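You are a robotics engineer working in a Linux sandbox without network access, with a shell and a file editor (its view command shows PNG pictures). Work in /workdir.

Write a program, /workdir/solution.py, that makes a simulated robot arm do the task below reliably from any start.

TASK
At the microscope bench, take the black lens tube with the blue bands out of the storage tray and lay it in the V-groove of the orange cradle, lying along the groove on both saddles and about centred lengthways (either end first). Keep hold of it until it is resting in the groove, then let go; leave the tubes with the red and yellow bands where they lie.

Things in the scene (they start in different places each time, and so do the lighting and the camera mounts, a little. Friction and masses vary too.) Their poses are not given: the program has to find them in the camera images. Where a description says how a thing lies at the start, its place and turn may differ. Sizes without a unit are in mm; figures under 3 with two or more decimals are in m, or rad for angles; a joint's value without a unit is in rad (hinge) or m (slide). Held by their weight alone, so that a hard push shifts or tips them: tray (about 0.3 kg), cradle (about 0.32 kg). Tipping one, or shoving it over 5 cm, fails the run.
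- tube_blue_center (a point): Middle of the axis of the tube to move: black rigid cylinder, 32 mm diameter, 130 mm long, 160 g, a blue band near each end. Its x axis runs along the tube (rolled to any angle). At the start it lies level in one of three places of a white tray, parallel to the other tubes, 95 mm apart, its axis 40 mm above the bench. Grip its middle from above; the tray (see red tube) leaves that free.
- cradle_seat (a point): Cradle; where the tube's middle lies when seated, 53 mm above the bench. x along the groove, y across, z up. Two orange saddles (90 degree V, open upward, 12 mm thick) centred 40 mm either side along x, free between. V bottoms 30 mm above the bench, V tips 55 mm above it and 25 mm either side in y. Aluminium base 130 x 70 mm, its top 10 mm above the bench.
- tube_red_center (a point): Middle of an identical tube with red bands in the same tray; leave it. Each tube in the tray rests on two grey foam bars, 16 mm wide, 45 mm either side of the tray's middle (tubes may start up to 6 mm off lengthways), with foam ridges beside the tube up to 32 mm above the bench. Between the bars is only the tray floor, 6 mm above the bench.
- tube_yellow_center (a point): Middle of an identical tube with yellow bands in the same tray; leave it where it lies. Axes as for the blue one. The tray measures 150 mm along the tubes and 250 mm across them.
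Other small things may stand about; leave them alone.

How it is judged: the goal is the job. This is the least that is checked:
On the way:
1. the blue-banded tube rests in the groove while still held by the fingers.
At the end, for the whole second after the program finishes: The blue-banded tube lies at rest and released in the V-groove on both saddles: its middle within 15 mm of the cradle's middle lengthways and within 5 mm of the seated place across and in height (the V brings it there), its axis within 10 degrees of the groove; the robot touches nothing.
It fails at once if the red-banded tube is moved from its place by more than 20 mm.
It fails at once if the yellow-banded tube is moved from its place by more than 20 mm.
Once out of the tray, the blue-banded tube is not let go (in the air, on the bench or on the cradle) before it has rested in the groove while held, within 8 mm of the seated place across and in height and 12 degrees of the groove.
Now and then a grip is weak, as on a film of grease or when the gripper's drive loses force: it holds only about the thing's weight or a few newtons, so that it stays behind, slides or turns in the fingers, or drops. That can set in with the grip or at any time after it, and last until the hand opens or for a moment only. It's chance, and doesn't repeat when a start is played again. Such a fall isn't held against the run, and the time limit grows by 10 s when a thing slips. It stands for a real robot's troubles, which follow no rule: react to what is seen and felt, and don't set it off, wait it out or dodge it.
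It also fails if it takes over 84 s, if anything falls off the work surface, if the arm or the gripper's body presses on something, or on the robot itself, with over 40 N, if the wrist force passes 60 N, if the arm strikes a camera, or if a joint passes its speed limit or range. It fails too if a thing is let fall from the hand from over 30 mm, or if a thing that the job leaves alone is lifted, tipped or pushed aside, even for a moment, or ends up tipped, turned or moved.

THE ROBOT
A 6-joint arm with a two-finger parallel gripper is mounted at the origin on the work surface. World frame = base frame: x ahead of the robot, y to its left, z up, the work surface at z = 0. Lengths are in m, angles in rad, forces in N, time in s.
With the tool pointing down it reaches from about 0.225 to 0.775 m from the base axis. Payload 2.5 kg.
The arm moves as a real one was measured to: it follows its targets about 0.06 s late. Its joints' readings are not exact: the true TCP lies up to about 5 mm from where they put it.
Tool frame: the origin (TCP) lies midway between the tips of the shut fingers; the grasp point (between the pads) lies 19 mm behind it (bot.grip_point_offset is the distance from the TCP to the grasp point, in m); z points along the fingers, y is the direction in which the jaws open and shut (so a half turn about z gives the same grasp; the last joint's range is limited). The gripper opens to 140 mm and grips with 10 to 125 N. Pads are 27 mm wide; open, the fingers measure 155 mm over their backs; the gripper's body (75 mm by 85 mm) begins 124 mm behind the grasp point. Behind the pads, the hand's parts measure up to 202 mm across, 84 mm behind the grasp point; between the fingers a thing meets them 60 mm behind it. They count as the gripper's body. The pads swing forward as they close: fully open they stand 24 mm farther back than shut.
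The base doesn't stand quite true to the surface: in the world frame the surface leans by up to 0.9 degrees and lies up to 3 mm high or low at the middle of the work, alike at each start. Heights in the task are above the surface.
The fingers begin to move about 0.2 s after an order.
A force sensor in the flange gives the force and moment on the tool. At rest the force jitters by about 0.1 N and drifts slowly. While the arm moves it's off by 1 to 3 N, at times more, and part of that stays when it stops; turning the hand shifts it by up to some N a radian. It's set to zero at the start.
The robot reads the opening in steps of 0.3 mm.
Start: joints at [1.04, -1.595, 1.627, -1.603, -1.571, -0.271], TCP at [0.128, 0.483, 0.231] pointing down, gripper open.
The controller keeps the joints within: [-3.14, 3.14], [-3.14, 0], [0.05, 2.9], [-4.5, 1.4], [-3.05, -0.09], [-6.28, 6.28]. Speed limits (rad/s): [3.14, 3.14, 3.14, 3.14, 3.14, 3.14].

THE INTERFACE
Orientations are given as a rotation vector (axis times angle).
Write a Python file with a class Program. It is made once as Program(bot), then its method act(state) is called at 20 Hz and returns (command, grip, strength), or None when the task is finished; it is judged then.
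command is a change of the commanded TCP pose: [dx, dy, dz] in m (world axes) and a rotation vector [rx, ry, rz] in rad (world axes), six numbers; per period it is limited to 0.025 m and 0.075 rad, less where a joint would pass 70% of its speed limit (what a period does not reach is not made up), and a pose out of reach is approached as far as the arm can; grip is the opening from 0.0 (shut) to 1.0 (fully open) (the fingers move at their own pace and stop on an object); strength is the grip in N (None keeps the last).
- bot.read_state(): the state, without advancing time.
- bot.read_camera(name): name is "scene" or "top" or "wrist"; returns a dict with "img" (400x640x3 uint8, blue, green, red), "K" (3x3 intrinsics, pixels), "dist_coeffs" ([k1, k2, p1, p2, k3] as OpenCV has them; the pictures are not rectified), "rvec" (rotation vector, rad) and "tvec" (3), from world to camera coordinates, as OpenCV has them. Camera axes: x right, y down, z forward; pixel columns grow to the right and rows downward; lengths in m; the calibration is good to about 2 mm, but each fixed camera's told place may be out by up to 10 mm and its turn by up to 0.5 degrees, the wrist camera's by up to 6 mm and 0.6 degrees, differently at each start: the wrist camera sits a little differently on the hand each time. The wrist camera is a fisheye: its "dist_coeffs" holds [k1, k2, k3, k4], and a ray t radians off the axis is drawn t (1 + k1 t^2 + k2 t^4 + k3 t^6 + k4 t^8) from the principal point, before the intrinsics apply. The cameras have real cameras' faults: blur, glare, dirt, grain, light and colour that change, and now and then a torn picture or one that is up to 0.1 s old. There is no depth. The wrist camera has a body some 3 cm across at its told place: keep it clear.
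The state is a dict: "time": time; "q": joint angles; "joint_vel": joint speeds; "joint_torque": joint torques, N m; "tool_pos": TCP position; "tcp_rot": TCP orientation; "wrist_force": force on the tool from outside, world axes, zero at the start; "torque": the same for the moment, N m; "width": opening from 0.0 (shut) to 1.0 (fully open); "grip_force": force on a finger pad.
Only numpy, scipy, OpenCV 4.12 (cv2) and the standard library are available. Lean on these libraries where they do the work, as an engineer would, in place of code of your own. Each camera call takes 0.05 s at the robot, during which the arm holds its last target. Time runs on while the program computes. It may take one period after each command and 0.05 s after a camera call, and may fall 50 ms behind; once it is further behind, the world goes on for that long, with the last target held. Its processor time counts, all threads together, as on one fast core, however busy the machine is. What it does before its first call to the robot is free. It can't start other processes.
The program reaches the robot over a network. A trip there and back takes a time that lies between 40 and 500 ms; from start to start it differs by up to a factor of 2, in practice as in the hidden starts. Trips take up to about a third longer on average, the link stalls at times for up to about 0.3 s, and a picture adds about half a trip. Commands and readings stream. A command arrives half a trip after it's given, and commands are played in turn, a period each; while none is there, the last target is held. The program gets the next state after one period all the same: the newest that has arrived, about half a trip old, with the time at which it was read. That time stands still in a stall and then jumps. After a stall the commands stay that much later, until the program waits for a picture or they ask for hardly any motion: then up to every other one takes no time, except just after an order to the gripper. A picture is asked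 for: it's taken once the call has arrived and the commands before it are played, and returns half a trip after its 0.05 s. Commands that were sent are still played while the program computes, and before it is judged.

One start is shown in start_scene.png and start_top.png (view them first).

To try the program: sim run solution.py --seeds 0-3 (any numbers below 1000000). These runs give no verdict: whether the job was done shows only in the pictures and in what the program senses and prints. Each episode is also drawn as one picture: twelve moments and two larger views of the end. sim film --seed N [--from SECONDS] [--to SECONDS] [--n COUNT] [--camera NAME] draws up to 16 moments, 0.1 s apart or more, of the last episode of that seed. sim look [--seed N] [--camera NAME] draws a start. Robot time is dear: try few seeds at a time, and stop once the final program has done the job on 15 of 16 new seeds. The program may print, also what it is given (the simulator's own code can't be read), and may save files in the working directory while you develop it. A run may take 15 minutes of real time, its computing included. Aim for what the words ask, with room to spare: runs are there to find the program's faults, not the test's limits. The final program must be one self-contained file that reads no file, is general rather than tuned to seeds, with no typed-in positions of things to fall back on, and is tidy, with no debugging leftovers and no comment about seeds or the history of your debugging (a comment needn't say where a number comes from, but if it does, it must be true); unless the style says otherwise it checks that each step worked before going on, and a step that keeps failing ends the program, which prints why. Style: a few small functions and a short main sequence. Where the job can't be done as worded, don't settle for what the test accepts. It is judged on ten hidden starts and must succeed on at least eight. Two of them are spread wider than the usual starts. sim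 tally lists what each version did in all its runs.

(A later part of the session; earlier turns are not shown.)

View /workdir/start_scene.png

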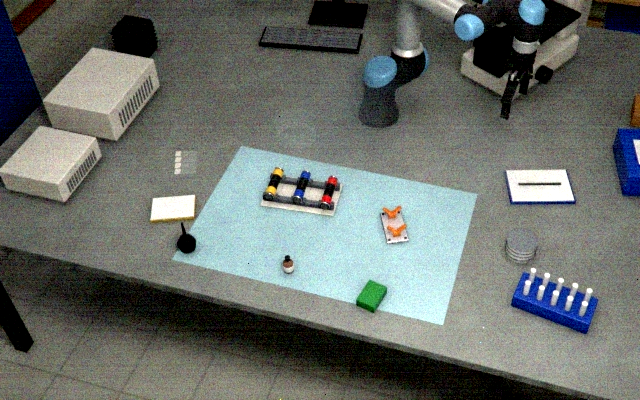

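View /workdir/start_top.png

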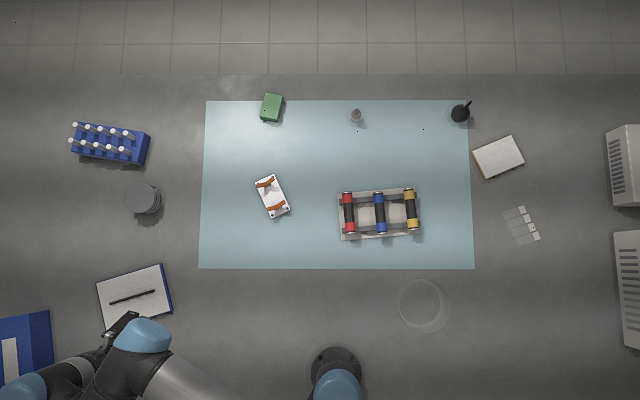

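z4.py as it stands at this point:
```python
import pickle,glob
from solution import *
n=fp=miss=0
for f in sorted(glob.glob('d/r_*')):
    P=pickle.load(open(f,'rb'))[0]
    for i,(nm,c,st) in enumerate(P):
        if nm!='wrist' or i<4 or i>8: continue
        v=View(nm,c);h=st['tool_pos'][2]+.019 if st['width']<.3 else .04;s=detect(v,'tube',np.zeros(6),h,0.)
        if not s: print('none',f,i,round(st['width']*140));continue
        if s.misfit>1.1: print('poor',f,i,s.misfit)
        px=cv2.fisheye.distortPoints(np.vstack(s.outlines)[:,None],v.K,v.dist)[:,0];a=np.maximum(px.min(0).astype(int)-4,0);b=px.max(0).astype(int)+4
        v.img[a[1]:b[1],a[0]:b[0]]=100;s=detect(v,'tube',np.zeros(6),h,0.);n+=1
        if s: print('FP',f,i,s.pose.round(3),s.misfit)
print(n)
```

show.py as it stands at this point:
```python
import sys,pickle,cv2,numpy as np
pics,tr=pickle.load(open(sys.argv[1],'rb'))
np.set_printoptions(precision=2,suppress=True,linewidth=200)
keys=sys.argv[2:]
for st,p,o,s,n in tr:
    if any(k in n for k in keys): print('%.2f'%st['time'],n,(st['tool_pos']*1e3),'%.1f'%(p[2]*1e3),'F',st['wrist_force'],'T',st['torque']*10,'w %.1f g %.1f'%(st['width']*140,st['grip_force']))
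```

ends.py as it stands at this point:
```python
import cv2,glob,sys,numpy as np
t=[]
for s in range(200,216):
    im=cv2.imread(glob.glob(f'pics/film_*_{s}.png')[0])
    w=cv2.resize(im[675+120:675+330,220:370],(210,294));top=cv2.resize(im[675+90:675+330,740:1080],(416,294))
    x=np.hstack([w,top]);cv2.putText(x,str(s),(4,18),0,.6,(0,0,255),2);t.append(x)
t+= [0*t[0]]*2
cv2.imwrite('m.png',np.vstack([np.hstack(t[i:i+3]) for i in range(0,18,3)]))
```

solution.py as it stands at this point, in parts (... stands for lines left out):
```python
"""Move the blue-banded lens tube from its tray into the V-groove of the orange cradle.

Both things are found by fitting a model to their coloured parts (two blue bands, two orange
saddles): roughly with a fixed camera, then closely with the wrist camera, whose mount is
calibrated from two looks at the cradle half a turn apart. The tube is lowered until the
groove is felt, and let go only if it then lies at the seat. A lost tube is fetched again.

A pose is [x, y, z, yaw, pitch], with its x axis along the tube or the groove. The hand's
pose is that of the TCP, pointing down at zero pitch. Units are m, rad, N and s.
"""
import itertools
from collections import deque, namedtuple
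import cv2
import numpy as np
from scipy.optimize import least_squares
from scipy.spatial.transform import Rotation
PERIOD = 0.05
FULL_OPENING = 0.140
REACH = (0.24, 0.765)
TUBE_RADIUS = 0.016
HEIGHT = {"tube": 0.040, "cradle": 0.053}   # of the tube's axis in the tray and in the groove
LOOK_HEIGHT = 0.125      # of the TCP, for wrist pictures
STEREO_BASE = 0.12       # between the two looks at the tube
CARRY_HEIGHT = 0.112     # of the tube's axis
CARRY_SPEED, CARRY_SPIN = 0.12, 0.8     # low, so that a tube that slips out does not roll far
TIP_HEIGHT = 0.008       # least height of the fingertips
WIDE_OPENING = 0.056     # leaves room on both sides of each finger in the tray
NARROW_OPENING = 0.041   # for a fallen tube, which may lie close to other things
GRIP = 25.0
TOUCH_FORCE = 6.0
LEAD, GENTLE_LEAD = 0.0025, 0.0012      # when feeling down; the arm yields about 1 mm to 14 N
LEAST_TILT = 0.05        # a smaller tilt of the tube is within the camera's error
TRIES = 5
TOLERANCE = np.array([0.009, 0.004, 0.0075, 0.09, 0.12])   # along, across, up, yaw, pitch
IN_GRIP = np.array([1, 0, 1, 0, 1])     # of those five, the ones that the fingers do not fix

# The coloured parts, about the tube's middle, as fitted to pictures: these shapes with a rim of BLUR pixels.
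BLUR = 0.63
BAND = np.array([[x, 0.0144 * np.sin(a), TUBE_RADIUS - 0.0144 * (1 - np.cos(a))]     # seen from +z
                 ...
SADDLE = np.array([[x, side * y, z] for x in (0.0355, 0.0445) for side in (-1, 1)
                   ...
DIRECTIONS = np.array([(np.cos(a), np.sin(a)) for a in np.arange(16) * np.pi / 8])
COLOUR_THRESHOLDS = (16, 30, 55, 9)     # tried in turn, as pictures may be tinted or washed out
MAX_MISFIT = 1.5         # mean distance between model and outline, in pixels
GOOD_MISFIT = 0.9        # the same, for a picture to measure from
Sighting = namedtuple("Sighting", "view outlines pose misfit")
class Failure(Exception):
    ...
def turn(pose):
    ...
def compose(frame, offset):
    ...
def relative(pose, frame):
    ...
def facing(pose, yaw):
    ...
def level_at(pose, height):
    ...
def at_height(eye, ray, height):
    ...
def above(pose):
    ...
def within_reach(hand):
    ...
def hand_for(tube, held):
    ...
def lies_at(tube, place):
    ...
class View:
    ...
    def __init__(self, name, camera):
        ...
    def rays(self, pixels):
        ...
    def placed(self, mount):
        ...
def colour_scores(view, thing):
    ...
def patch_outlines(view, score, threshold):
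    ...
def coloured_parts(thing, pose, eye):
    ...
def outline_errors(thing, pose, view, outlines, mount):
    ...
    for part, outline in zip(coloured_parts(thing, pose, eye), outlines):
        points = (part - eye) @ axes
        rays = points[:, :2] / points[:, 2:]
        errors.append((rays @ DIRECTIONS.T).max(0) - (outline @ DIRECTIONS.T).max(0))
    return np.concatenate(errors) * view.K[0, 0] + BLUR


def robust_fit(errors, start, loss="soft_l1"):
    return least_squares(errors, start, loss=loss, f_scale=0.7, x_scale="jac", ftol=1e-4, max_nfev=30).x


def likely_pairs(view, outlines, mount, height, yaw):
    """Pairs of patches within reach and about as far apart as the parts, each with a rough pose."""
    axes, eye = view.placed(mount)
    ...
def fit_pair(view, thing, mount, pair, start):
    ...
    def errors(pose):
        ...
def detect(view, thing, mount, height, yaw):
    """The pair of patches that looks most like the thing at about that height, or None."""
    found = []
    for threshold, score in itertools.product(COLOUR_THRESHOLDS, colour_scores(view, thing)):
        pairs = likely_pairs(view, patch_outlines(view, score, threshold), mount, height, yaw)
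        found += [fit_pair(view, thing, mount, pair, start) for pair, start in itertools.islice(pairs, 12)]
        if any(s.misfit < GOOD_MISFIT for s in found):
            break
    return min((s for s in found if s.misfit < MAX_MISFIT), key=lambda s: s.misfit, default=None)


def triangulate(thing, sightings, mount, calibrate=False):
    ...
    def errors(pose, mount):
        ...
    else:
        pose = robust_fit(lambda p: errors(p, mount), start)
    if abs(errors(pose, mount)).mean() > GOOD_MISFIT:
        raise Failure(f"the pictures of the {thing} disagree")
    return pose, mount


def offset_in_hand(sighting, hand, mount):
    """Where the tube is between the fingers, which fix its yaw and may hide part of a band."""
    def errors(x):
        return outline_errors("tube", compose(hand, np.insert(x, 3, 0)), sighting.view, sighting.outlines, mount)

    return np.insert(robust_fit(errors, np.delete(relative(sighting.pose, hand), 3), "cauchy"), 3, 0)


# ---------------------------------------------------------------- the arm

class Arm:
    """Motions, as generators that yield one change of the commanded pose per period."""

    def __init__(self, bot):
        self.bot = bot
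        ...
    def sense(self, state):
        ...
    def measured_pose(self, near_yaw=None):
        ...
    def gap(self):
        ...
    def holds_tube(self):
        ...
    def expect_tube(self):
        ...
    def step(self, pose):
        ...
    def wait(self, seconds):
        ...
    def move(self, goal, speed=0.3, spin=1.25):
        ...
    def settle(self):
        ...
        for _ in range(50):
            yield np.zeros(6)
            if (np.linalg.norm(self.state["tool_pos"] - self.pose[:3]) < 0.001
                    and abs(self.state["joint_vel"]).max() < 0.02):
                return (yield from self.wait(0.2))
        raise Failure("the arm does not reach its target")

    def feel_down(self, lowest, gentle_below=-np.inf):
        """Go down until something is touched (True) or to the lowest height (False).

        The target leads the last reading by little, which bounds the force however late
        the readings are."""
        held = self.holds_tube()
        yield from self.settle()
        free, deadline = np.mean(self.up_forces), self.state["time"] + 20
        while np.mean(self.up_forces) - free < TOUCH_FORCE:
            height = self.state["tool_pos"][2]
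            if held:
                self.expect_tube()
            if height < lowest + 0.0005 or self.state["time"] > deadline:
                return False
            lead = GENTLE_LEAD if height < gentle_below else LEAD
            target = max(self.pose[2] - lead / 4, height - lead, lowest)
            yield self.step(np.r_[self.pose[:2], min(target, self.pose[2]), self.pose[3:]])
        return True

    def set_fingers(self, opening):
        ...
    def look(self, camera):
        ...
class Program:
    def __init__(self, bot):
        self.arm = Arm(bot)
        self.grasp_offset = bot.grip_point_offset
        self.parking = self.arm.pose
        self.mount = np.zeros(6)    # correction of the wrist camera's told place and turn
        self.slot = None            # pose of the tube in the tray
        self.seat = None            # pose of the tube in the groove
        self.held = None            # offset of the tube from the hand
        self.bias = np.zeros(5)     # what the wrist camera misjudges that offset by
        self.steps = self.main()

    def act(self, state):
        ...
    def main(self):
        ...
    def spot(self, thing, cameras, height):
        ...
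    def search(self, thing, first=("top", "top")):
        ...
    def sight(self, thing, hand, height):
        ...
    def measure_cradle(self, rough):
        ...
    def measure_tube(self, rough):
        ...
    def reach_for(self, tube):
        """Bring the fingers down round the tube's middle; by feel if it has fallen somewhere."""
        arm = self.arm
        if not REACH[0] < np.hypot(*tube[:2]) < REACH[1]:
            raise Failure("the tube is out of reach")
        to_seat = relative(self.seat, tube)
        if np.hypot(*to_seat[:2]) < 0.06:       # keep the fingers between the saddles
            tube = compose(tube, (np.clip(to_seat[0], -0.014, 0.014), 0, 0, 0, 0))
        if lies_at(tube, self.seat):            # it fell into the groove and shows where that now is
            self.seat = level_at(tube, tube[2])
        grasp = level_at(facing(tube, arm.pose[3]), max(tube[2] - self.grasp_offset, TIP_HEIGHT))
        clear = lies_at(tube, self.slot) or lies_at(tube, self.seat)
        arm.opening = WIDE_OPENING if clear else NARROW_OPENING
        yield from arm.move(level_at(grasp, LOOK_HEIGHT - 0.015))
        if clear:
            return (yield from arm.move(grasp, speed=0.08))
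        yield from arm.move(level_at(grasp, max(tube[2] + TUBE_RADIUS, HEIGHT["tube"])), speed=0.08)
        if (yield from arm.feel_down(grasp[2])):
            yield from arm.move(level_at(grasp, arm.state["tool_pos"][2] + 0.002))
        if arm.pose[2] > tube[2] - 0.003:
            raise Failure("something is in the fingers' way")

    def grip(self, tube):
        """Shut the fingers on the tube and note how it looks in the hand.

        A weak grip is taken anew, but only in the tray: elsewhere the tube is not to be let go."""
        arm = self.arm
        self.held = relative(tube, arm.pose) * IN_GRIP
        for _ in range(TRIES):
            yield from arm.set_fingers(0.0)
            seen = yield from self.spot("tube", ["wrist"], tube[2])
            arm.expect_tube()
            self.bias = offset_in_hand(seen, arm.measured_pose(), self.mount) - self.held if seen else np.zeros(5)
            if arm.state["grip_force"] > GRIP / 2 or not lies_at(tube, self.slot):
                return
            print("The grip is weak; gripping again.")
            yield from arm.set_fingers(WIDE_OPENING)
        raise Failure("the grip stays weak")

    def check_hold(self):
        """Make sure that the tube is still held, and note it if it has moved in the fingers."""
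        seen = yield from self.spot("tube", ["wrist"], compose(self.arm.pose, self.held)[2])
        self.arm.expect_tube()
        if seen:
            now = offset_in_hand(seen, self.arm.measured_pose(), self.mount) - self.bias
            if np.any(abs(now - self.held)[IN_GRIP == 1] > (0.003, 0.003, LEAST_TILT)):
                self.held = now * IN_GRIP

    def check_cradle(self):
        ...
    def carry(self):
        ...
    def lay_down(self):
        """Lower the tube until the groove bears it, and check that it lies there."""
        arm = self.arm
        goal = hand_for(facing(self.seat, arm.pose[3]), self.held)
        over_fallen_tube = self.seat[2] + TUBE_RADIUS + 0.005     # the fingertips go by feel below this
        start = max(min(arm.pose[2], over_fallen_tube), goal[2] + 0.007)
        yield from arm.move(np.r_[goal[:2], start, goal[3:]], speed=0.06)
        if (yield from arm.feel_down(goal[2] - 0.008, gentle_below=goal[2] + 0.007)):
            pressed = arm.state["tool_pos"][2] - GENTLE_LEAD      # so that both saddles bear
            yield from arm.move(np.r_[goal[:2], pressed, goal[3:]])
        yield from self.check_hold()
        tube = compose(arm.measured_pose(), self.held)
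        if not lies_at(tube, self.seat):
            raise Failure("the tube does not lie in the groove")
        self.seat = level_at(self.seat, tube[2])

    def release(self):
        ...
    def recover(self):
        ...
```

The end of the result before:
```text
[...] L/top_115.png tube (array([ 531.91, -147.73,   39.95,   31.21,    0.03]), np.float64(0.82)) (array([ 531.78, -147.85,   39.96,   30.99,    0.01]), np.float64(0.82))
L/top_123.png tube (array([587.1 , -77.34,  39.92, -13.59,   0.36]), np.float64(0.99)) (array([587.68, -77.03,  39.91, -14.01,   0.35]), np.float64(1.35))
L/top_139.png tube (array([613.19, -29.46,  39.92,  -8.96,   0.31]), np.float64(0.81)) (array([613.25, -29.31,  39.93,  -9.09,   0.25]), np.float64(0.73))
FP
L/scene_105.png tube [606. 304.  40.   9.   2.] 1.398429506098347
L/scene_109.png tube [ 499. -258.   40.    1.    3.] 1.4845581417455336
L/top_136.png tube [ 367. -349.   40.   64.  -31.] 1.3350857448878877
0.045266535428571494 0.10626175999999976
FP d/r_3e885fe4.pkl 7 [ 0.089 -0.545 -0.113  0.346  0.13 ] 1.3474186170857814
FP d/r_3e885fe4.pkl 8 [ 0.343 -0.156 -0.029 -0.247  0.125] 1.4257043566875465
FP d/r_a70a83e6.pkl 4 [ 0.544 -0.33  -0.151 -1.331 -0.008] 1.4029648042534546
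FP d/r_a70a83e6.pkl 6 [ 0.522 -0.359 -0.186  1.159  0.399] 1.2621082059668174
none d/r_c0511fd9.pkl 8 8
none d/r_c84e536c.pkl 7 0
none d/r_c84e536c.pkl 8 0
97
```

```bash
cd /workdir; python3 - <<'E'
s=open('solution.py').read()
def rep(a,b):
    global s
    assert s.count(a)==1,a
    s=s.replace(a,b)
rep("""        found += [fit_pair(view, thing, mount, pair, start) for pair, start in itertools.islice(pairs, 12)]
""","""        fits = (fit_pair(view, thing, mount, pair, start) for pair, start in itertools.islice(pairs, 12))
        found += [s for s in fits if s.misfit < MAX_MISFIT and abs(s.pose[2] - height) < 0.05]
""")
rep("min((s for s in found if s.misfit < MAX_MISFIT), key","min(found, key")
rep("""    def grip(self, tube):""",'''    def see_in_hand(self):
        """The held tube's offset from the hand as the wrist camera shows it, or None."""
        expected = compose(self.arm.pose, self.held)
        seen = yield from self.spot("tube", ["wrist"], expected[2])
        self.arm.expect_tube()
        if seen and np.linalg.norm(seen.pose[:3] - expected[:3]) < 0.05:
            return offset_in_hand(seen, self.arm.measured_pose(), self.mount)
        return None

    def grip(self, tube):''')
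rep("""            seen = yield from self.spot("tube", ["wrist"], tube[2])
            arm.expect_tube()
            self.bias = offset_in_hand(seen, arm.measured_pose(), self.mount) - self.held if seen else np.zeros(5)
""","""            seen = yield from self.see_in_hand()
            self.bias = None if seen is None else seen - self.held
""")
rep("""        seen = yield from self.spot("tube", ["wrist"], compose(self.arm.pose, self.held)[2])
        self.arm.expect_tube()
        if seen:
            now = offset_in_hand(seen, self.arm.measured_pose(), self.mount) - self.bias
            if np.any(abs(now - self.held)[IN_GRIP == 1] > (0.003, 0.003, LEAST_TILT)):
                self.held = now * IN_GRIP
""","""        seen = yield from self.see_in_hand()
        if seen is None or self.bias is None:
            return
        now = seen - self.bias
        if np.any(abs(now - self.held)[IN_GRIP == 1] > (0.003, 0.003, LEAST_TILT)):
            self.held = now * IN_GRIP
""")
rep("self.bias = np.zeros(5)     #","self.bias = None            #")
open('solution.py','w').write(s)
E
python3 z4.py; sim run solution.py --seeds 300-307 | grep -v drawn
```

```text
none d/r_c0511fd9.pkl 8 8
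none d/r_c84e536c.pkl 7 0
none d/r_c84e536c.pkl 8 0
97
seed 300: ran (44.11 s, 0.71 s of it while the program computed)
  peaks (forces smoothed over 0.04 s; joint_speed as a share of its limit): {'wrist_N': 19.83, 'joint_speed': 0.6}
  printed:
    Done: the blue-banded tube lies in the groove.
seed 301: ran (44.38 s, 0.47 s of it while the program computed)
  peaks (forces smoothed over 0.04 s; joint_speed as a share of its limit): {'wrist_N': 11.08, 'joint_speed': 0.42}
  printed:
    Done: the blue-banded tube lies in the groove.
seed 302: ran (40.68 s, 0.47 s of it while the program computed)
  peaks (forces smoothed over 0.04 s; joint_speed as a share of its limit): {'wrist_N': 12.72, 'joint_speed': 0.5}
  printed:
    Done: the blue-banded tube lies in the groove.
seed 303: ran (49.02 s, 0.26 s of it while the program computed)
  peaks (forces smoothed over 0.04 s; joint_speed as a share of its limit): {'wrist_N': 16.38, 'joint_speed': 0.58}
  printed:
    Done: the blue-banded tube lies in the groove.
seed 304: ran (46.83 s, 2.42 s of it while the program computed)
  peaks (forces smoothed over 0.04 s; joint_speed as a share of its limit): {'wrist_N': 14.35, 'joint_speed': 0.41}
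  printed:
    Done: the blue-banded tube lies in the groove.
seed 305: ran (41.46 s, 0.17 s of it while the program computed)
  peaks (forces smoothed over 0.04 s; joint_speed as a share of its limit): {'wrist_N': 12.53, 'joint_speed': 0.52}
  printed:
    Done: the blue-banded tube lies in the groove.
seed 306: ran (40.58 s, 1.03 s of it while the program computed)
  peaks (forces smoothed over 0.04 s; joint_speed as a share of its limit): {'wrist_N': 16.34, 'joint_speed': 0.56}
  printed:
    Done: the blue-banded tube lies in the groove.
seed 307: ran (43.01 s, 0.53 s of it while the program computed)
  peaks (forces smoothed over 0.04 s; joint_speed as a share of its limit): {'wrist_N': 17.95, 'joint_speed': 0.57}
  printed:
    Done: the blue-banded tube lies in the groove.
8 run
```

```bash
cd /workdir; sim run solution.py --seeds 308-315 | grep -v drawn; sed -i 's/range(200,216)/range(300,316)/' ends.py; python3 ends.py; sim tally | tail -4
```

View /workdir/m.png

```text
seed 308: ran (53.48 s, 2.67 s of it while the program computed)
  peaks (forces smoothed over 0.04 s; joint_speed as a share of its limit): {'wrist_N': 12.36, 'joint_speed': 0.54}
  printed:
    The grip is weak; gripping again.
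    Done: the blue-banded tube lies in the groove.
seed 309: ran (48.89 s, 1.21 s of it while the program computed)
  peaks (forces smoothed over 0.04 s; joint_speed as a share of its limit): {'wrist_N': 1.95, 'joint_speed': 0.44}
  printed:
    Done: the blue-banded tube lies in the groove.
seed 310: ran (45.69 s, 0.5 s of it while the program computed)
  peaks (forces smoothed over 0.04 s; joint_speed as a share of its limit): {'wrist_N': 18.2, 'joint_speed': 0.58}
  printed:
    Done: the blue-banded tube lies in the groove.
seed 311: ran (45.12 s, 0.31 s of it while the program computed)
  peaks (forces smoothed over 0.04 s; joint_speed as a share of its limit): {'wrist_N': 16.63, 'joint_speed': 0.43}
  printed:
    Done: the blue-banded tube lies in the groove.
seed 312: ran (46.93 s, 0.2 s of it while the program computed)
  peaks (forces smoothed over 0.04 s; joint_speed as a share of its limit): {'wrist_N': 3.45, 'joint_speed': 0.49}
  printed:
    Done: the blue-banded tube lies in the groove.
seed 313: ran (45.14 s, 0.25 s of it while the program computed)
  peaks (forces smoothed over 0.04 s; joint_speed as a share of its limit): {'wrist_N': 13.41, 'joint_speed': 0.49}
  printed:
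    Done: the blue-banded tube lies in the groove.
seed 314: ran (44.37 s, 0.3 s of it while the program computed)
  peaks (forces smoothed over 0.04 s; joint_speed as a share of its limit): {'wrist_N': 13.82, 'joint_speed': 0.45}
  printed:
    Done: the blue-banded tube lies in the groove.
seed 315: ran (49.95 s, 0.41 s of it while the program computed)
  peaks (forces smoothed over 0.04 s; joint_speed as a share of its limit): {'wrist_N': 11.34, 'joint_speed': 0.48}
  printed:
    Done: the blue-banded tube lies in the groove.
8 run
version 20, solution.py: 16 runs, on seeds 200-215; peak wrist force 20 N, highest fall 0 mm, largest shift of a thing to be left alone 0 mm
version 21, dev.py: 1 runs, on seeds 214; peak wrist force 2 N, highest fall 0 mm, largest shift of a thing to be left alone 0 mm
version 22, dev.py: 1 runs, on seeds 214; peak wrist force 21 N, highest fall 0 mm, largest shift of a thing to be left alone 0 mm
version 23, solution.py as it stands: 16 runs, on seeds 300-315; peak wrist force 20 N, highest fall 0 mm, largest shift of a thing to be left alone 0 mm
```

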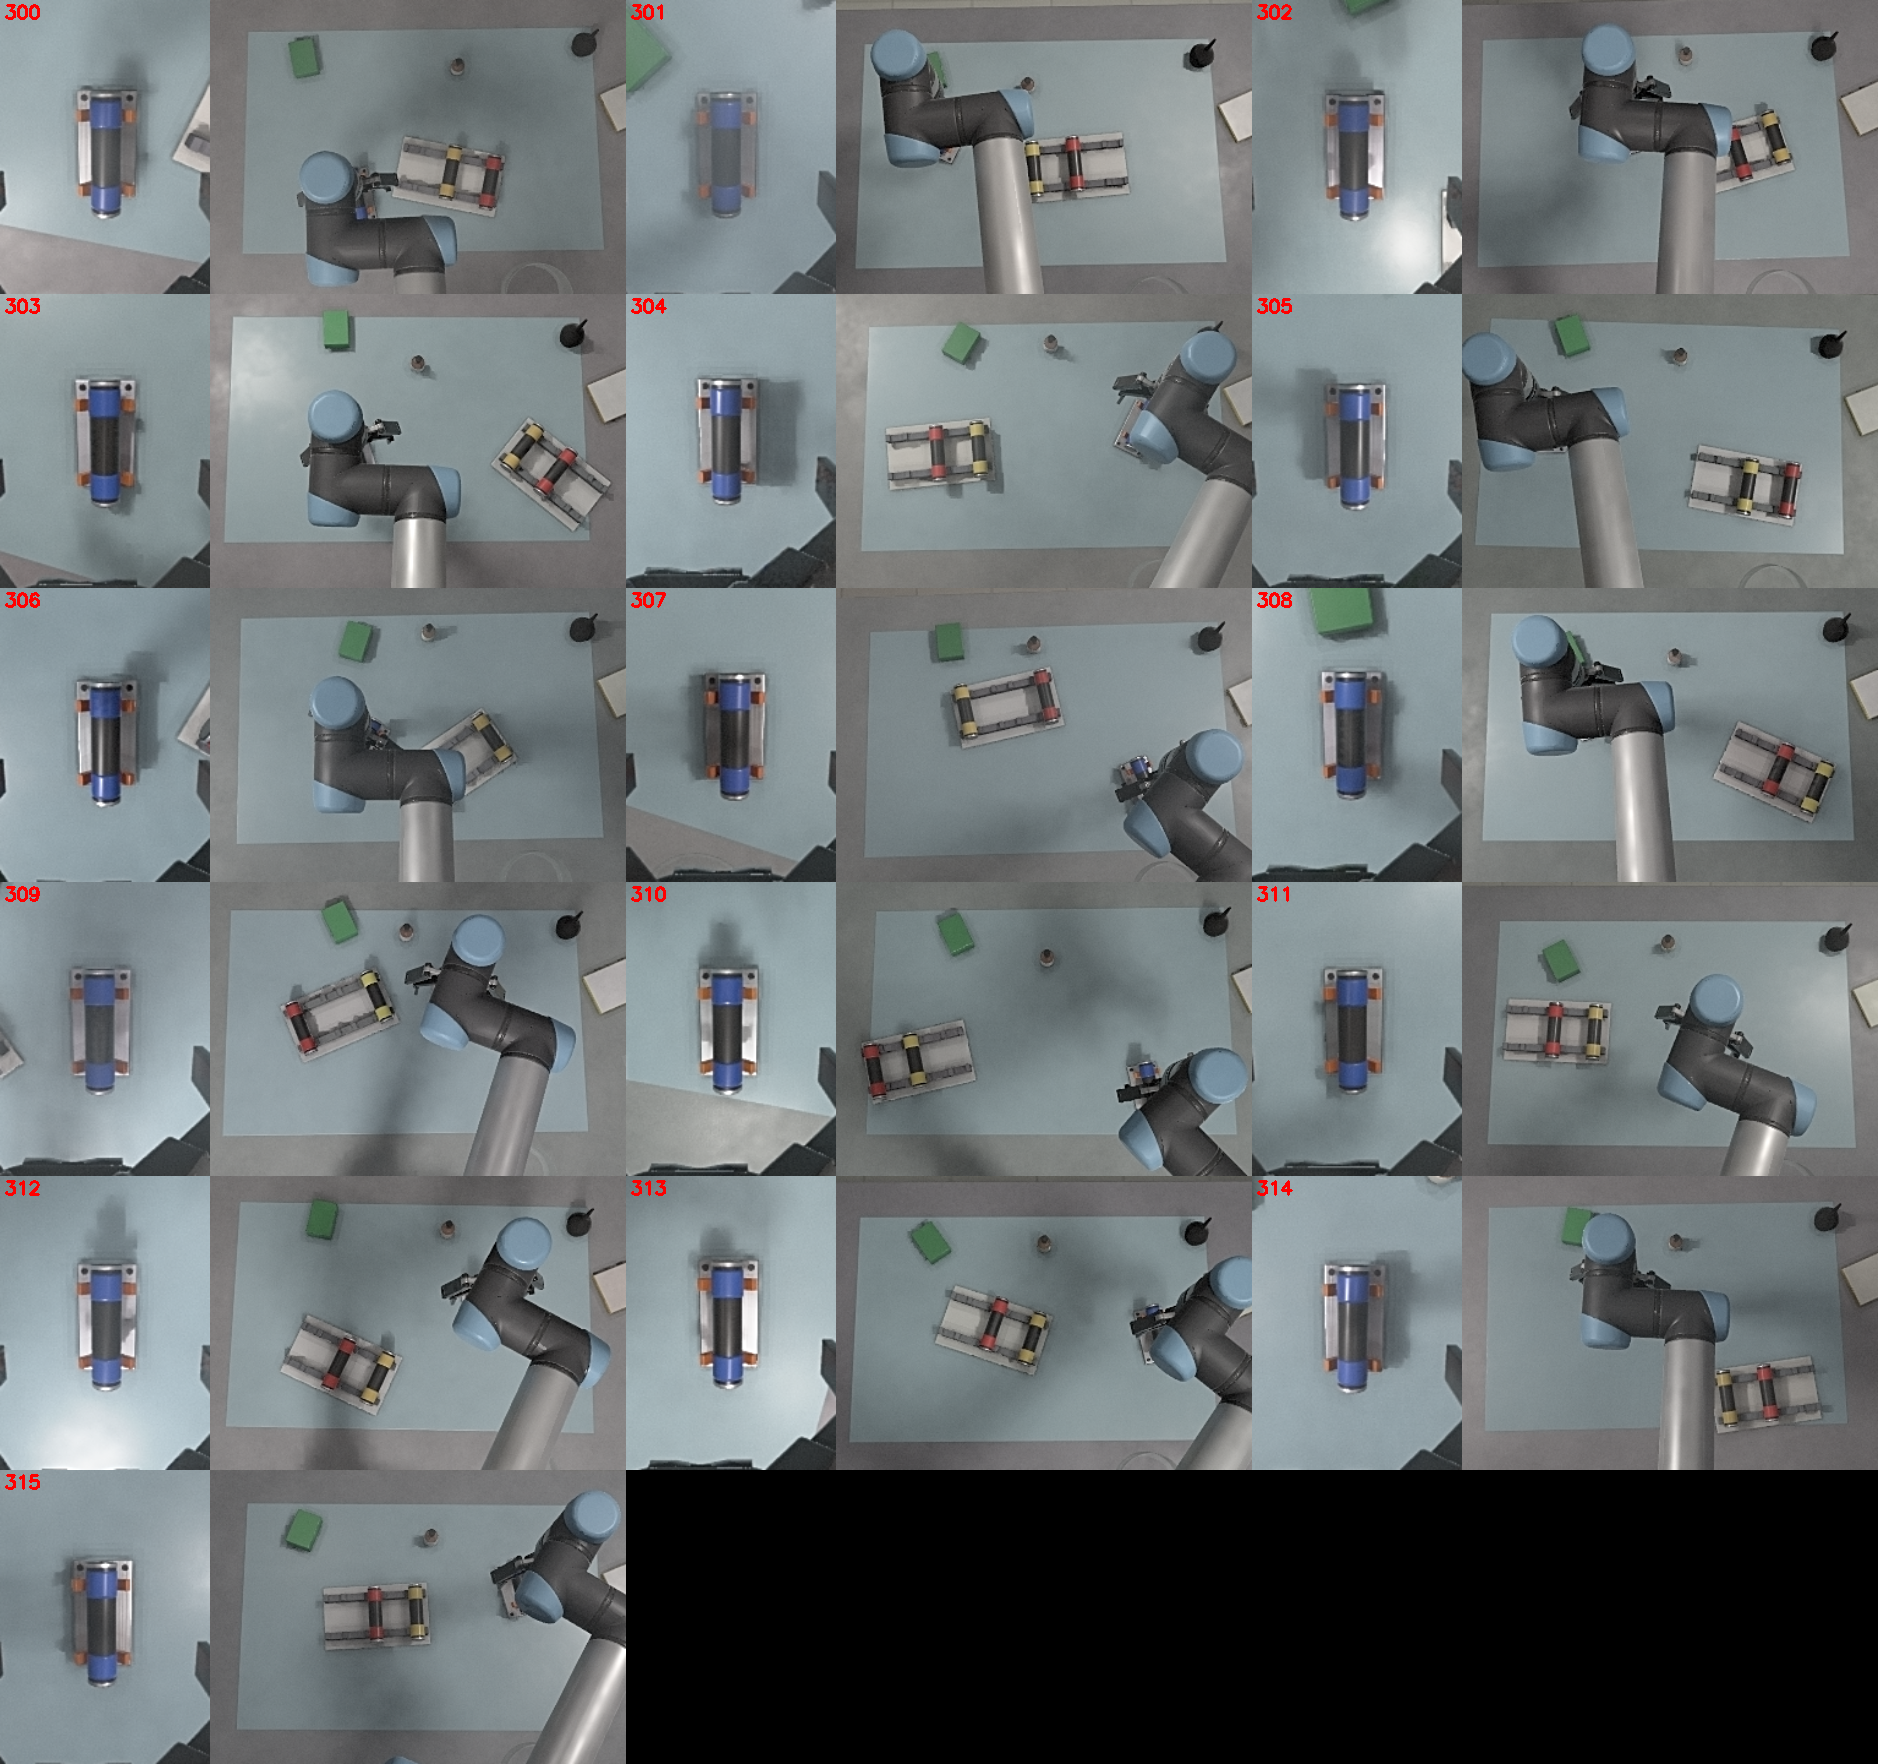

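```bash
cd /workdir; sim film --seed 309 --from 24 --to 44 --n 16 --camera wrist; cp pics/part_5_309.png f309.png; sim film --seed 312 --from 24 --to 43 --n 16 --camera wrist;  cat solution.py hook.py > dev.py; sim run dev.py --seeds 309;  sim run dev.py --seeds 312
```

View /workdir/f309.png

```text
picture: /workdir/pics/part_5_309.png
picture: /workdir/pics/part_6_312.png
seed 309: ran (45.12 s, 0.61 s of it while the program computed)
  peaks (forces smoothed over 0.04 s; joint_speed as a share of its limit): {'wrist_N': 13.62, 'joint_speed': 0.44}
  printed:
      0.1 detect cradle F [613.4 -95.4  52.9 -11.3  -0.5] 0.58
      1.2 detect tube F [605.8 152.3  39.9  22.9   0.2] 0.47
      5.2 detect cradle W [597.3 -96.   49.9 168.3  -0.4] 0.21
      9.2 detect cradle W [601.  -92.6  47.8 -11.8   3.2] 0.34
      9.2 triangulate cradle [599.  -94.3  49.3 168.3   0. ] [ 1.6  1.4  0.3  0.3  1.3 -0. ]
     11.6 detect tube W [593.4 155.   38.   22.4  -0.1] 0.33
     13.5 detect tube W [594.1 155.7  40.7  22.4  -0.4] 0.31
     13.5 triangulate tube [593.4 155.2  38.1  22.4   0.6] [ 1.6  1.4  0.3  0.3  1.3 -0. ]
     13.5 lies_at [  56.2 -243.2  -11.2   34.2   -0. ] False
     13.5 lies_at [0. 0. 0. 0. 0.] True
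     17.8 detect tube W [595.3 157.1  41.5  20.9  -2.2] 0.65
     17.8 offset_in_hand [ 2.5  0.3 22.4  0.  -1.9]
     17.8 lies_at [  56.2 -243.2  -11.2   34.2   -0. ] False
     23.5 detect tube W [601.6 -94.1 116.7 -13.2  -2.8] 0.64
     23.5 offset_in_hand [ 2.6  0.1 23.7  0.  -2. ]
     37.1 detect tube W [602.  -94.3  53.3 -13.   -2.3] 0.76
     37.1 offset_in_hand [ 2.5 -0.1 24.2  0.  -1.9]
     37.1 lies_at [-0.6  0.1 -0.4  0.   0.1] True
     40.9 detect tube W [599.8 -95.9  49.7 -11.8   0.5] 0.24
     42.8 detect tube W [600.3 -95.3  51.6 -12.   -0.3] 0.18
     42.8 triangulate tube [599.8 -95.6  50.1 -11.9   1. ] [ 1.6  1.4  0.3  0.3  1.3 -0. ]
     42.8 lies_at [-1.   1.1  1.2 -0.1 -0. ] True
    Done: the blue-banded tube lies in the groove.
    log d/r_e6c1975b.pkl
seed 309 drawn, picture: /workdir/pics/film_63_309.png
1 run
seed 312: ran (44.68 s, 0.21 s of it while the program computed)
  peaks (forces smoothed over 0.04 s; joint_speed as a share of its limit): {'wrist_N': 7.31, 'joint_speed': 0.49}
  printed:
      0.2 detect cradle F [ 578.5 -160.1   52.9    6.2   -0.3] 0.67
      1.1 detect tube F [478.2 244.5  39.9 156.2  -0. ] 0.57
      5.2 detect cradle W [ 592.5 -157.1   51.7  186.1   -1.6] 0.18
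      9.2 detect cradle W [ 592.6 -165.8   51.6    6.1    1.7] 0.35
      9.2 triangulate cradle [ 592.3 -161.5   51.4  186.1    0. ] [-3.7 -0.5 -0.1 -0.1 -2.   0. ]
     12.4 detect tube W [494.6 247.   43.9 -23.7   0.2] 0.36
     14.3 detect tube W [494.3 246.5  42.5 -23.5  -0.3] 0.36
     14.3 triangulate tube [494.6 246.8  43.2 -23.7  -0.8] [-3.7 -0.5 -0.1 -0.1 -2.   0. ]
     14.3 lies_at [  54.1 -416.3   -8.2  -29.8   -0. ] False
     14.3 lies_at [0. 0. 0. 0. 0.] True
     18.2 detect tube W [494.9 246.7  46.1 -23.9  -2.8] 0.34
     18.2 offset_in_hand [ 0.5 -0.1 22.3  0.  -3.5]
     18.2 lies_at [  54.1 -416.3   -8.2  -29.8   -0. ] False
     25.1 detect tube W [ 590.1 -161.6  110.2    5.8   -0.2] 0.39
     25.1 offset_in_hand [-2.1  0.1 17.2  0.  -0.3]
     37.1 detect tube W [ 593.4 -161.1   52.9    5.8   -1.9] 0.32
     37.1 offset_in_hand [-1.3  0.1 19.1  0.   0.7]
     37.1 lies_at [-0.4 -0.  -3.4  0.   0.1] True
     40.7 detect tube W [ 593.7 -161.5   51.4    6.5   -0.2] 0.24
     42.6 detect tube W [ 593.5 -161.5   50.2    6.3    0.2] 0.3
     42.6 triangulate tube [ 593.7 -161.5   51.     6.4   -0.3] [-3.7 -0.5 -0.1 -0.1 -2.   0. ]
     42.6 lies_at [-1.4  0.1  3.   0.3 -0. ] True
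    Done: the blue-banded tube lies in the groove.
    log d/r_502bcd13.pkl
seed 312 drawn, picture: /workdir/pics/film_64_312.png
1 run
```

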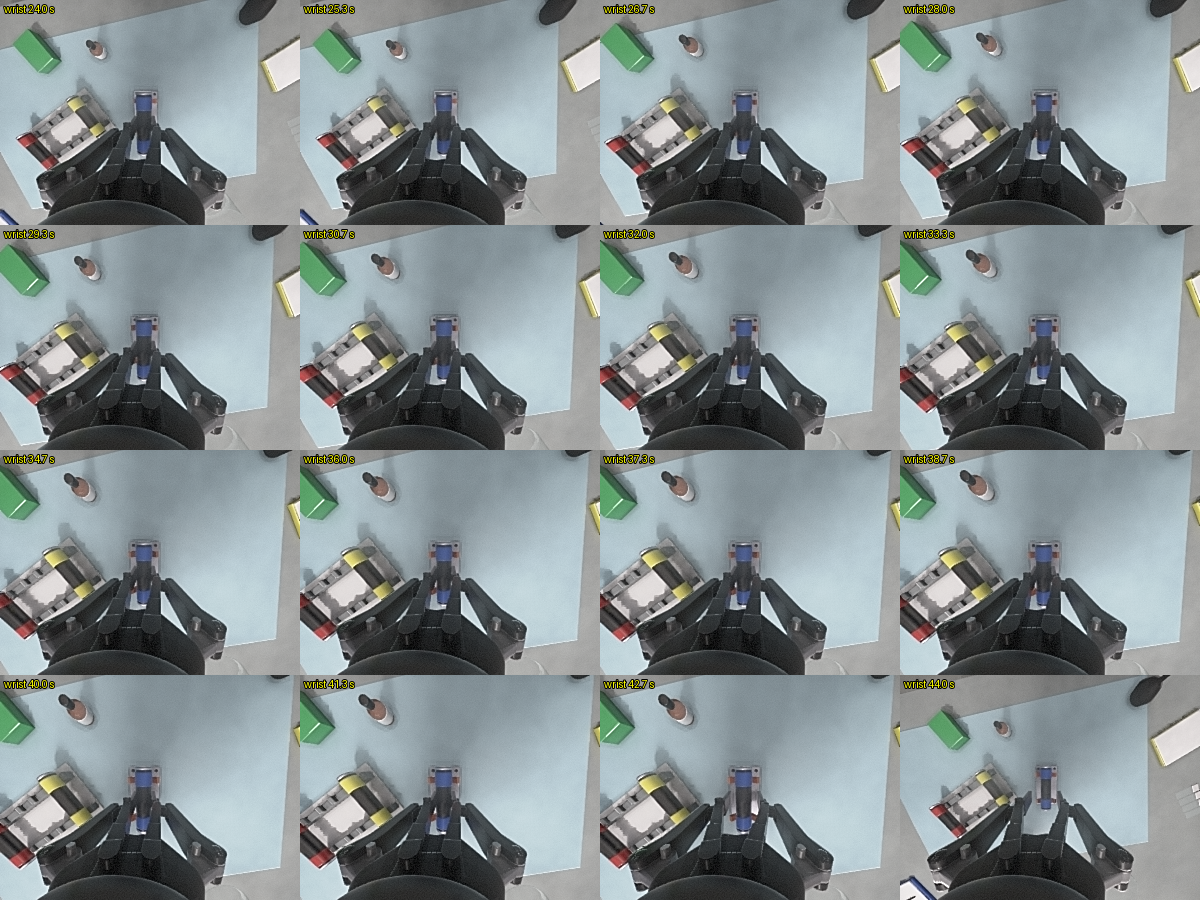

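```bash
cd /workdir; python3 show.py d/r_502bcd13.pkl lay_down | awk 'NR%6==0' | tail -16 | cut -c1-150
cat > ih.py <<'E'
import pickle,glob,sys
from solution import *
np.set_printoptions(precision=1,suppress=True,linewidth=220)
U=np.array([1e3,1e3,1e3,57.3]);m=np.zeros(6)
def fit(s,hand,x0,side,sp):
    w=np.tile(np.where(abs(DIRECTIONS[:,0])<.01,1,side),2)
    e=lambda x:np.r_[w*outline_errors('tube',compose(hand,np.insert(x,3,0)),s.view,s.outlines,m),(x[3]-x0[3])/sp]
    return robust_fit(e,np.delete(relative(s.pose,hand),3),'soft_l1')
for f in sorted(glob.glob('d/r_*')):
    P=pickle.load(open(f,'rb'))[0];ref=None
    for i,(nm,c,st) in enumerate(P):
        if nm!='wrist': continue
        if not 27<st['width']*140<34: ref=None;continue
        hand=np.r_[st['tool_pos'],Rotation.from_rotvec(st['tcp_rot']).as_euler('ZYX')[:2]]
        s=detect(View(nm,c),'tube',m,hand[2]+.019,hand[3])
        if not s: continue
        o=sorted(s.outlines,key=lambda a:a[:,1].mean());ext=np.array([[a[:,1].min(),a[:,1].max()] for a in o]).ravel()*237
        cur=[np.delete(offset_in_hand(s,hand,m),3)]+[fit(s,hand,np.zeros(4),a,b) for a,b in((1,.003),(.3,.01))]
        if ref is None: ref=cur,ext
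        else: print(f[4:12],i,ext-ref[1],*[((a-b)*U)[[0,2,3]] for a,b in zip(cur,ref[0])])
E
python3 ih.py
```

```text
32.52 lay_down/feel_down [ 595.53 -161.06   47.56] 45.1 F [1.49 0.03 0.09] T [-0.82  1.6   0.48] w 30.4 g 26.2
32.83 lay_down/feel_down [ 595.48 -161.04   45.2 ] 42.7 F [ 1.86  0.72 -0.85] T [-0.73  1.64  0.54] w 30.4 g 26.2
33.12 lay_down/feel_down [ 595.51 -161.06   43.83] 42.5 F [ 1.53 -0.08 -1.69] T [-0.33  1.76  0.55] w 30.4 g 26.2
33.42 lay_down/feel_down [ 595.49 -161.05   42.35] 41.1 F [ 1.37 -0.07 -0.26] T [-0.81  1.58  0.51] w 30.4 g 26.2
33.73 lay_down/feel_down [ 595.51 -161.06   41.61] 40.4 F [1.93 0.09 0.02] T [-0.83  1.63  0.66] w 30.4 g 26.2
34.02 lay_down/feel_down [ 595.5  -161.05   40.91] 39.7 F [ 1.91  0.05 -0.03] T [-0.7   1.68  0.72] w 30.4 g 26.2
34.33 lay_down/feel_down [ 595.48 -161.04   39.65] 38.5 F [ 1.36  0.   -0.04] T [-0.67  1.63  0.45] w 30.4 g 26.2
34.62 lay_down/feel_down [ 595.52 -161.07   39.25] 38.0 F [ 2.16  0.02 -0.31] T [-0.73  1.69  0.74] w 30.4 g 26.2
34.92 lay_down/feel_down [ 595.49 -161.05   38.14] 36.9 F [ 1.65 -0.07 -0.78] T [-0.7   1.56  0.6 ] w 30.4 g 26.2
35.23 lay_down/feel_down [ 595.51 -161.07   37.25] 36.1 F [ 1.95  0.48 -0.88] T [-0.39  1.78  0.53] w 30.4 g 26.2
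35.52 lay_down/feel_down [ 595.54 -161.01   36.73] 35.5 F [ 1.34  0.45 -0.46] T [1.19 2.18 0.48] w 30.4 g 26.2
35.82 lay_down/feel_down [ 595.66 -161.03   35.75] 34.6 F [1.13 0.87 2.96] T [2.9  3.98 0.31] w 30.4 g 26.5
36.12 lay_down/feel_down [ 595.76 -161.06   35.39] 34.2 F [0.66 1.36 5.19] T [4.18 5.54 0.11] w 30.4 g 26.7
36.42 lay_down/move [ 595.87 -161.08   34.99] 34.0 F [0.68 1.18 6.64] T [5.34 6.63 0.09] w 30.4 g 26.9
36.73 lay_down/check_hold/see_in_hand/spot/look/wait [ 595.99 -161.07   34.57] 33.9 F [1.33 1.15 7.34] T [5.58 4.17 0.15] w 30.4 g 26.9
37.02 lay_down/check_hold/see_in_hand/spot/look/wait [ 596.01 -161.07   34.49] 33.9 F [1.7  1.41 7.63] T [5.81 3.64 0.03] w 30.4 g 26.9
000d8f44 12 [0. 0. 0. 0.] [ 0.3  0.7 -0.4] [ 0.   0.1 -0. ] [ 0.  0. -0.]
000d8f44 13 [-0.2 -0.   0.2  0.3] [ 0.3  0.8 -0.1] [ 0.2  0.7 -0. ] [ 0.2  0.8 -0. ]
19820981 7 [-0.  -0.   0.   0.2] [ 0.2  0.4 -0.1] [ 0.2  0.3 -0. ] [ 0.1  0.4 -0. ]
19820981 8 [-0.  -0.2 -0.7 -0. ] [-0.  -0.4  0.2] [ 0.  -0.2  0. ] [ 0.1 -0.3  0. ]
19820981 14 [ 0.2 -0.   0.   0. ] [-0.1  0.1  0.1] [-0.1  0.1  0. ] [-0.1 -0.2  0. ]
2045b985 11 [-0.2 -0.2  0.2 -0.2] [ 0.2  0.8 -0.6] [-0.2 -0.4 -0. ] [ 0.  -0.1  0. ]
2045b985 12 [-0.2 -0.5  0.2  0. ] [-0.3 -0.5  1. ] [0.1 0.3 0. ] [0.3 0.5 0. ]
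2520828b 24 [-0.   0.  -0.5  0. ] [-0.1 -0.2  0. ] [-0.  -0.2  0. ] [-0.  -0.2 -0. ]
3e885fe4 11 [ 0.2 -0.  -0.7  0. ] [-0.4 -1.   0.7] [ 0.1 -0.2  0. ] [-0.  -0.5  0. ]
3e885fe4 12 [ 0.2 -0.2 -1.2  0.3] [-0.7 -1.8  1.4] [ 0.  -0.1  0. ] [ 0.1 -0.4  0. ]
49f2b8b6 7 [ 0.  -0.2  0.2 -0. ] [-0.8 -2.   1.3] [-0.4 -0.5  0. ] [-0.1 -0.1  0. ]
49f2b8b6 8 [ 0.2  0.   0.5 -0. ] [-0.6 -1.2  0.6] [-0.4 -0.5  0. ] [-0.3 -0.2  0. ]
502bcd13 7 [ 0.7 -0.2  1.2 -0. ] [-2.6 -5.1  3.2] [-1.4 -1.6  0. ] [-0.9 -0.8  0.1]
502bcd13 8 [ 0.2 -1.   1.5  0.8] [-1.8 -3.1  4.2] [-0.3  1.3  0. ] [0.1 1.7 0.1]
5de628a6 11 [ 0.2  0.2 -2.2 -0. ] [-0.  -0.8 -0.5] [-0.1 -1.2 -0. ] [-0.3 -1.8 -0. ]
5de628a6 12 [-0.2  0.  -1.2  0. ] [ 1.3  2.6 -2.1] [ 0.6  0.5 -0. ] [ 0.3 -0.2 -0.1]
791e0488 12 [-0.2  0.2 -2.7  0. ] [ 0.  -0.2  0.3] [ 0.2 -0.5  0. ] [ 0.1 -1.2 -0. ]
791e0488 13 [-0.2  0.2 -2.5  0. ] [-0.1 -0.1  0.3] [ 0.1 -0.4  0. ] [ 0.  -1.1 -0. ]
827f533b 7 [ 0.   0.   0.5 -0.2] [ 0.1  0.4 -0.4] [-0. -0. -0.] [-0.  -0.2 -0. ]
827f533b 8 [ 0.  -0.   0.7  0. ] [-0.1 -0.1  0.2] [-0.   0.2  0. ] [0.  0.3 0. ]
99d5c445 7 [ 0.  -0.2 -2.7 -0.5] [-0.3 -2.6  0.6] [-0.  -2.5  0. ] [ 0.  -2.3  0. ]
99d5c445 8 [ 0.  -0.5 -2.2 -0.5] [-0.6 -3.   1.3] [ 0.  -2.2  0. ] [ 0. -2.  0.]
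a70a83e6 7 [-0.3 -0.2  0.2 -0. ] [ 1.1  3.6 -1.9] [ 0.7  2.  -0. ] [ 0.5  1.3 -0. ]
a70a83e6 8 [-0.2 -0.2  0.2  0.3] [ 1.1  3.6 -1.2] [ 0.9  2.6 -0. ] [ 0.7  1.7 -0. ]
a764d76f 12 [-0.2 -0.2  0.   0. ] [ 0.5  1.8 -1. ] [ 0.1  0.5 -0. ] [ 0.2  0.5 -0. ]
a764d76f 13 [-0.  -0.2  0.2  0. ] [ 0.4  1.9 -0.4] [ 0.2  1.  -0. ] [0.1 0.5 0. ]
aac3b4f9 12 [-0.7 -2.2 -4.5 -4.3] [ 0.1 -6.   0.3] [ 0.2 -5.9  0. ] [ 0.1 -6.3  0. ]
aac3b4f9 13 [-0.7 -2.  -4.2 -4.5] [ 0.2 -5.9 -0.1] [ 0.1 -6.2  0. ] [ 0.  -6.7  0. ]
ac9bdbc9 7 [ 0.  -0.2  0.5 -0. ] [ 0.6  2.3 -1.3] [ 0.2  1.  -0. ] [ 0.1  0.6 -0. ]
ac9bdbc9 8 [ 0.  -0.   0.7 -0. ] [ 0.6  2.4 -1.3] [ 0.1  1.  -0. ] [ 0.   0.6 -0. ]
af7c297b 7 [ -3.2  -7.  -11.  -14.8] [ -0.5 -23.1   1.2] [ -0.1 -22.3   0. ] [  0.1 -22.5   0.1]
af7c297b 8 [ -3.2  -7.2 -11.  -14.3] [ -0.5 -23.    1.7] [  0.1 -21.5   0. ] [  0.4 -21.7   0.1]
af7c297b 14 [0. 0. 0. 0.] [ 0.2  0.4 -0.2] [ 0.2  0.2 -0. ] [ 0.1  0.1 -0. ]
af7c297b 15 [ 0.  -0.   0.2  0. ] [-0.1 -0.2  0.3] [-0.   0.1  0. ] [-0.   0.1  0. ]
c0511fd9 7 [-0.  -0.5  0.5 -0. ] [-0.4 -1.   0.8] [-0.2  0.   0. ] [-0.1  0.2  0. ]
c0511fd9 15 [0.2 0.2 0.5 1. ] [-0.4  0.2  0.6] [-0.2  0.8  0. ] [-0.1  1.1  0. ]
c84e536c 18 [ 0.   0.   1.  -0.3] [ 0.9  2.2 -2.1] [ 0.1  0.3 -0. ] [ 0.  0. -0.]
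c84e536c 19 [ 0.   0.2  1.  -0.2] [ 1.   2.7 -2.4] [ 0.1  0.4 -0. ] [-0.1 -0.  -0. ]
d4fa74c3 7 [ 0.2  0.2  0.5 -0.2] [ 0.1  1.  -1. ] [-0.4 -0.3 -0. ] [-0.4 -0.6 -0. ]
d4fa74c3 8 [ 0.   0.2  0.5 -0.2] [ 0.1  0.8 -0.8] [-0.3 -0.1 -0. ] [-0.3 -0.4 -0. ]
d4fa74c3 9 [0.  0.  0.5 0. ] [ 0.4  1.5 -0.9] [ 0.1  0.8 -0. ] [-0.   0.3 -0. ]
e6c1975b 7 [-0.2  0.2  1.2 -0.3] [ 0.1  1.2 -0.1] [-0.   0.9 -0. ] [ 0.   0.7 -0. ]
e6c1975b 8 [-0.2  0.2  1.7 -0.2] [0.1 1.8 0.1] [ 0.   1.8 -0. ] [-0.  1. -0.]
e7bd808b 7 [-0.   0.  -0.  -0.5] [-0.  -0.1 -0.5] [-0.2 -0.5 -0. ] [-0.2 -0.7 -0. ]
e7bd808b 8 [-0.2  0.   0.2 -0. ] [ 0.3  1.  -0.6] [ 0.1  0.6 -0. ] [ 0.1  0.4 -0. ]
eb3d03ea 7 [-0.5 -0.5  0.5 -0.3] [ 0.5  0.8 -0.2] [ 0.3  0.4 -0. ] [ 0.4  0.6 -0. ]
eb3d03ea 8 [-0.2 -0.2  0.7 -0.3] [ 0.4  0.7 -0.3] [ 0.2  0.5 -0. ] [ 0.2  0.5 -0. ]
ed3e9b77 7 [ 0.   0.7 -0.  -0.2] [-0.3 -0.2 -0.2] [-0.3 -0.6 -0. ] [-0.4 -0.8 -0. ]
ed3e9b77 8 [0.  0.7 0.  0. ] [-0.6 -0.8  0.4] [-0.4 -0.6  0. ] [-0.4 -0.5 -0. ]
```

```bash
cd /workdir; python3 - <<'E'
s=open('solution.py').read()
def rep(a,b):
    global s
    assert s.count(a)==1,a
    s=s.replace(a,b)
def between(a,b,new):
    global s
    i=s.index(a);j=s.index(b,i)
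    s=s[:i]+new+s[j:]
between("def offset_in_hand","# ---------------------------------------------------------------- the arm",'''def offset_in_hand(sighting, hand, mount, pitch):
    """Where the tube is between the fingers, which fix its yaw and may hide part of a band.

    One picture shows pitch poorly, so the known pitch is kept unless the tube has clearly turned."""
    def errors(place, pitch):
        pose = compose(hand, np.r_[place, 0, pitch])
        return outline_errors("tube", pose, sighting.view, sighting.outlines, mount)

    free = robust_fit(lambda x: errors(x[:3], x[3]), np.delete(relative(sighting.pose, hand), 3))
    if abs(free[3] - pitch) > CLEAR_TILT:
        return np.insert(free, 3, 0)
    return np.r_[robust_fit(lambda place: errors(place, pitch), free[:3]), 0, pitch]


''')
rep("""def robust_fit(errors, start, loss="soft_l1"):
    return least_squares(errors, start, loss=loss,""","""def robust_fit(errors, start):
    return least_squares(errors, start, loss="soft_l1",""")
rep("self.arm.measured_pose(), self.mount)","self.arm.measured_pose(), self.mount, self.held[4])")
rep("LEAST_TILT = 0.05        # a smaller tilt of the tube is within the camera's error\n","LEAST_TILT, CLEAR_TILT = 0.05, 0.12     # smaller tilts are within the error of two pictures, and of one\n")
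rep("TOUCH_FORCE = 6.0\n","TOUCH_FORCE = 6.0        # stops the fingers on an obstacle\nSEATING_FORCE = 9.0      # enough to turn a slightly tilted tube in the fingers onto both saddles\n")
rep("0.0025, 0.0012 ","0.0025, 0.0015 ")
rep("def feel_down(self, lowest, gentle_below=-np.inf):\n        \"\"\"Go down until something is touched (True)","def feel_down(self, lowest, force, gentle_below=-np.inf):\n        \"\"\"Go down until that force is felt (True)")
rep("- free < TOUCH_FORCE:","- free < force:")
rep("arm.feel_down(grasp[2])","arm.feel_down(grasp[2], TOUCH_FORCE)")
between("        if (yield from arm.feel_down(goal[2]","        self.seat = level_at(self.seat, tube[2])",'''        felt = yield from arm.feel_down(goal[2] - 0.010, SEATING_FORCE, gentle_below=goal[2] + 0.007)
        depth = self.held[2]
        yield from self.check_hold()
        pushed_up = self.held[2] > depth + 0.003        # a weak grip gives way before the force is felt
        tube = compose(arm.measured_pose(), self.held)
        if not ((felt or pushed_up) and lies_at(tube, self.seat)):
            raise Failure("the tube does not rest in the groove")
''')
rep("groove is felt, and let go only if it then lies at the seat.","groove bears it, and let go only if it then lies at the seat.")
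open('solution.py','w').write(s)
E
cat solution.py hook.py > dev.py; sim run dev.py --seeds 312 | tail -16; (cat solution.py hook.py inj.py; echo FRAC=0.5) > dev.py; sim run dev.py --seeds 20 | tail -32
```

```text
     18.2 detect tube W [494.8 247.   45.7 -24.   -2.9] 0.35
     18.2 offset_in_hand [-1.   0.2 18.1  0.   0. ]
     18.2 lies_at [  53.9 -416.3   -7.9  -29.8   -0. ] False
     25.0 detect tube W [ 590.8 -161.4  111.7    5.9   -1. ] 0.28
     25.0 offset_in_hand [-1.8  0.2 17.7  0.   0. ]
     35.9 detect tube W [ 591.6 -161.8   52.     6.    -0.5] 0.35
     35.9 offset_in_hand [-1.6  0.1 18.3  0.   0. ]
     35.9 lies_at [-0.6  0.4  1.   0.   0.1] True
     39.6 detect tube W [ 591.4 -162.5   51.6    6.2   -0.1] 0.25
     41.4 detect tube W [ 591.3 -162.6   50.4    6.     0.2] 0.33
     41.4 triangulate tube [ 591.5 -162.5   51.2    6.1   -0.3] [-3.7 -0.5 -0.1 -0.  -2.   0. ]
     41.4 lies_at [ 0.9  0.9 -1.   0.  -0. ] True
    Done: the blue-banded tube lies in the groove.
    log d/r_502bcd13.pkl
seed 312 drawn, picture: /workdir/pics/film_65_312.png
1 run
     27.1 triangulate tube [513.5 -21.3  17.3  -0.3   0.4] [ 0.5 -1.5 -0.3  2.3  0.2  0. ]
     27.1 lies_at [ 53.5  56.5 -37.2 -28.2  -0. ] False
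     27.1 lies_at [ -9.1 326.1 -21.8  11.5   0. ] False
     27.1 lies_at [ 53.5  56.5 -37.2 -28.2  -0. ] False
    Try 2 failed at 36 s: something is in the fingers' way.
     37.6 detect tube W [514.  -21.5  18.9  -0.2  -0.2] 0.27
     39.5 detect tube W [513.4 -21.2  17.5  -0.2   0.3] 0.26
     41.4 detect tube W [513.8 -21.4  18.2  -0.2   0.1] 0.27
     41.4 triangulate tube [513.5 -21.3  17.2  -0.2   0.8] [ 0.5 -1.5 -0.3  2.3  0.2  0. ]
     41.4 lies_at [ 53.5  56.4 -37.3 -28.2  -0. ] False
     41.4 lies_at [ -9.1 326.1 -21.9  11.6   0. ] False
     41.4 lies_at [ 53.5  56.4 -37.3 -28.2  -0. ] False
    log d/r_d258ee68.pkl
     51.8 detect tube W [516.8 -22.4  23.4  -0.1  -3.5] 0.51
     51.8 offset_in_hand [ 2.1 -0.9 11.8  0.   0. ]
     51.8 lies_at [ 53.5  56.4 -37.3 -28.2  -0. ] False
     56.7 detect cradle W [534.2  57.9  55.1  24.8   0.8] 0.2
     59.2 detect tube W [535.2  58.2 112.8  25.4  -0.1] 0.34
     59.2 offset_in_hand [ 1.  -0.   9.9  0.   0. ]
    log d/r_d258ee68.pkl
     68.3 detect tube W [536.3  57.9  55.3  25.4  -0.3] 0.4
     68.3 offset_in_hand [ 1.1 -0.1 10.3  0.   0. ]
     68.3 lies_at [ 0.7 -0.5 -0.6  0.  -0.1] True
    log d/r_d258ee68.pkl
     71.8 detect tube W [535.3  57.3  53.8  25.2   0. ] 0.23
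     73.7 detect tube W [535.6  56.9  54.3  24.9   0.4] 0.31
     73.7 triangulate tube [535.4  57.1  53.9  25.1   0.7] [ 0.5 -1.5 -0.3  2.3  0.2  0. ]
     73.7 lies_at [ 0.6 -1.1  0.1  0.3  0. ] True
    Done: the blue-banded tube lies in the groove.
    log d/r_d258ee68.pkl
seed 20 drawn, picture: /workdir/pics/film_66_20.png
1 run
```

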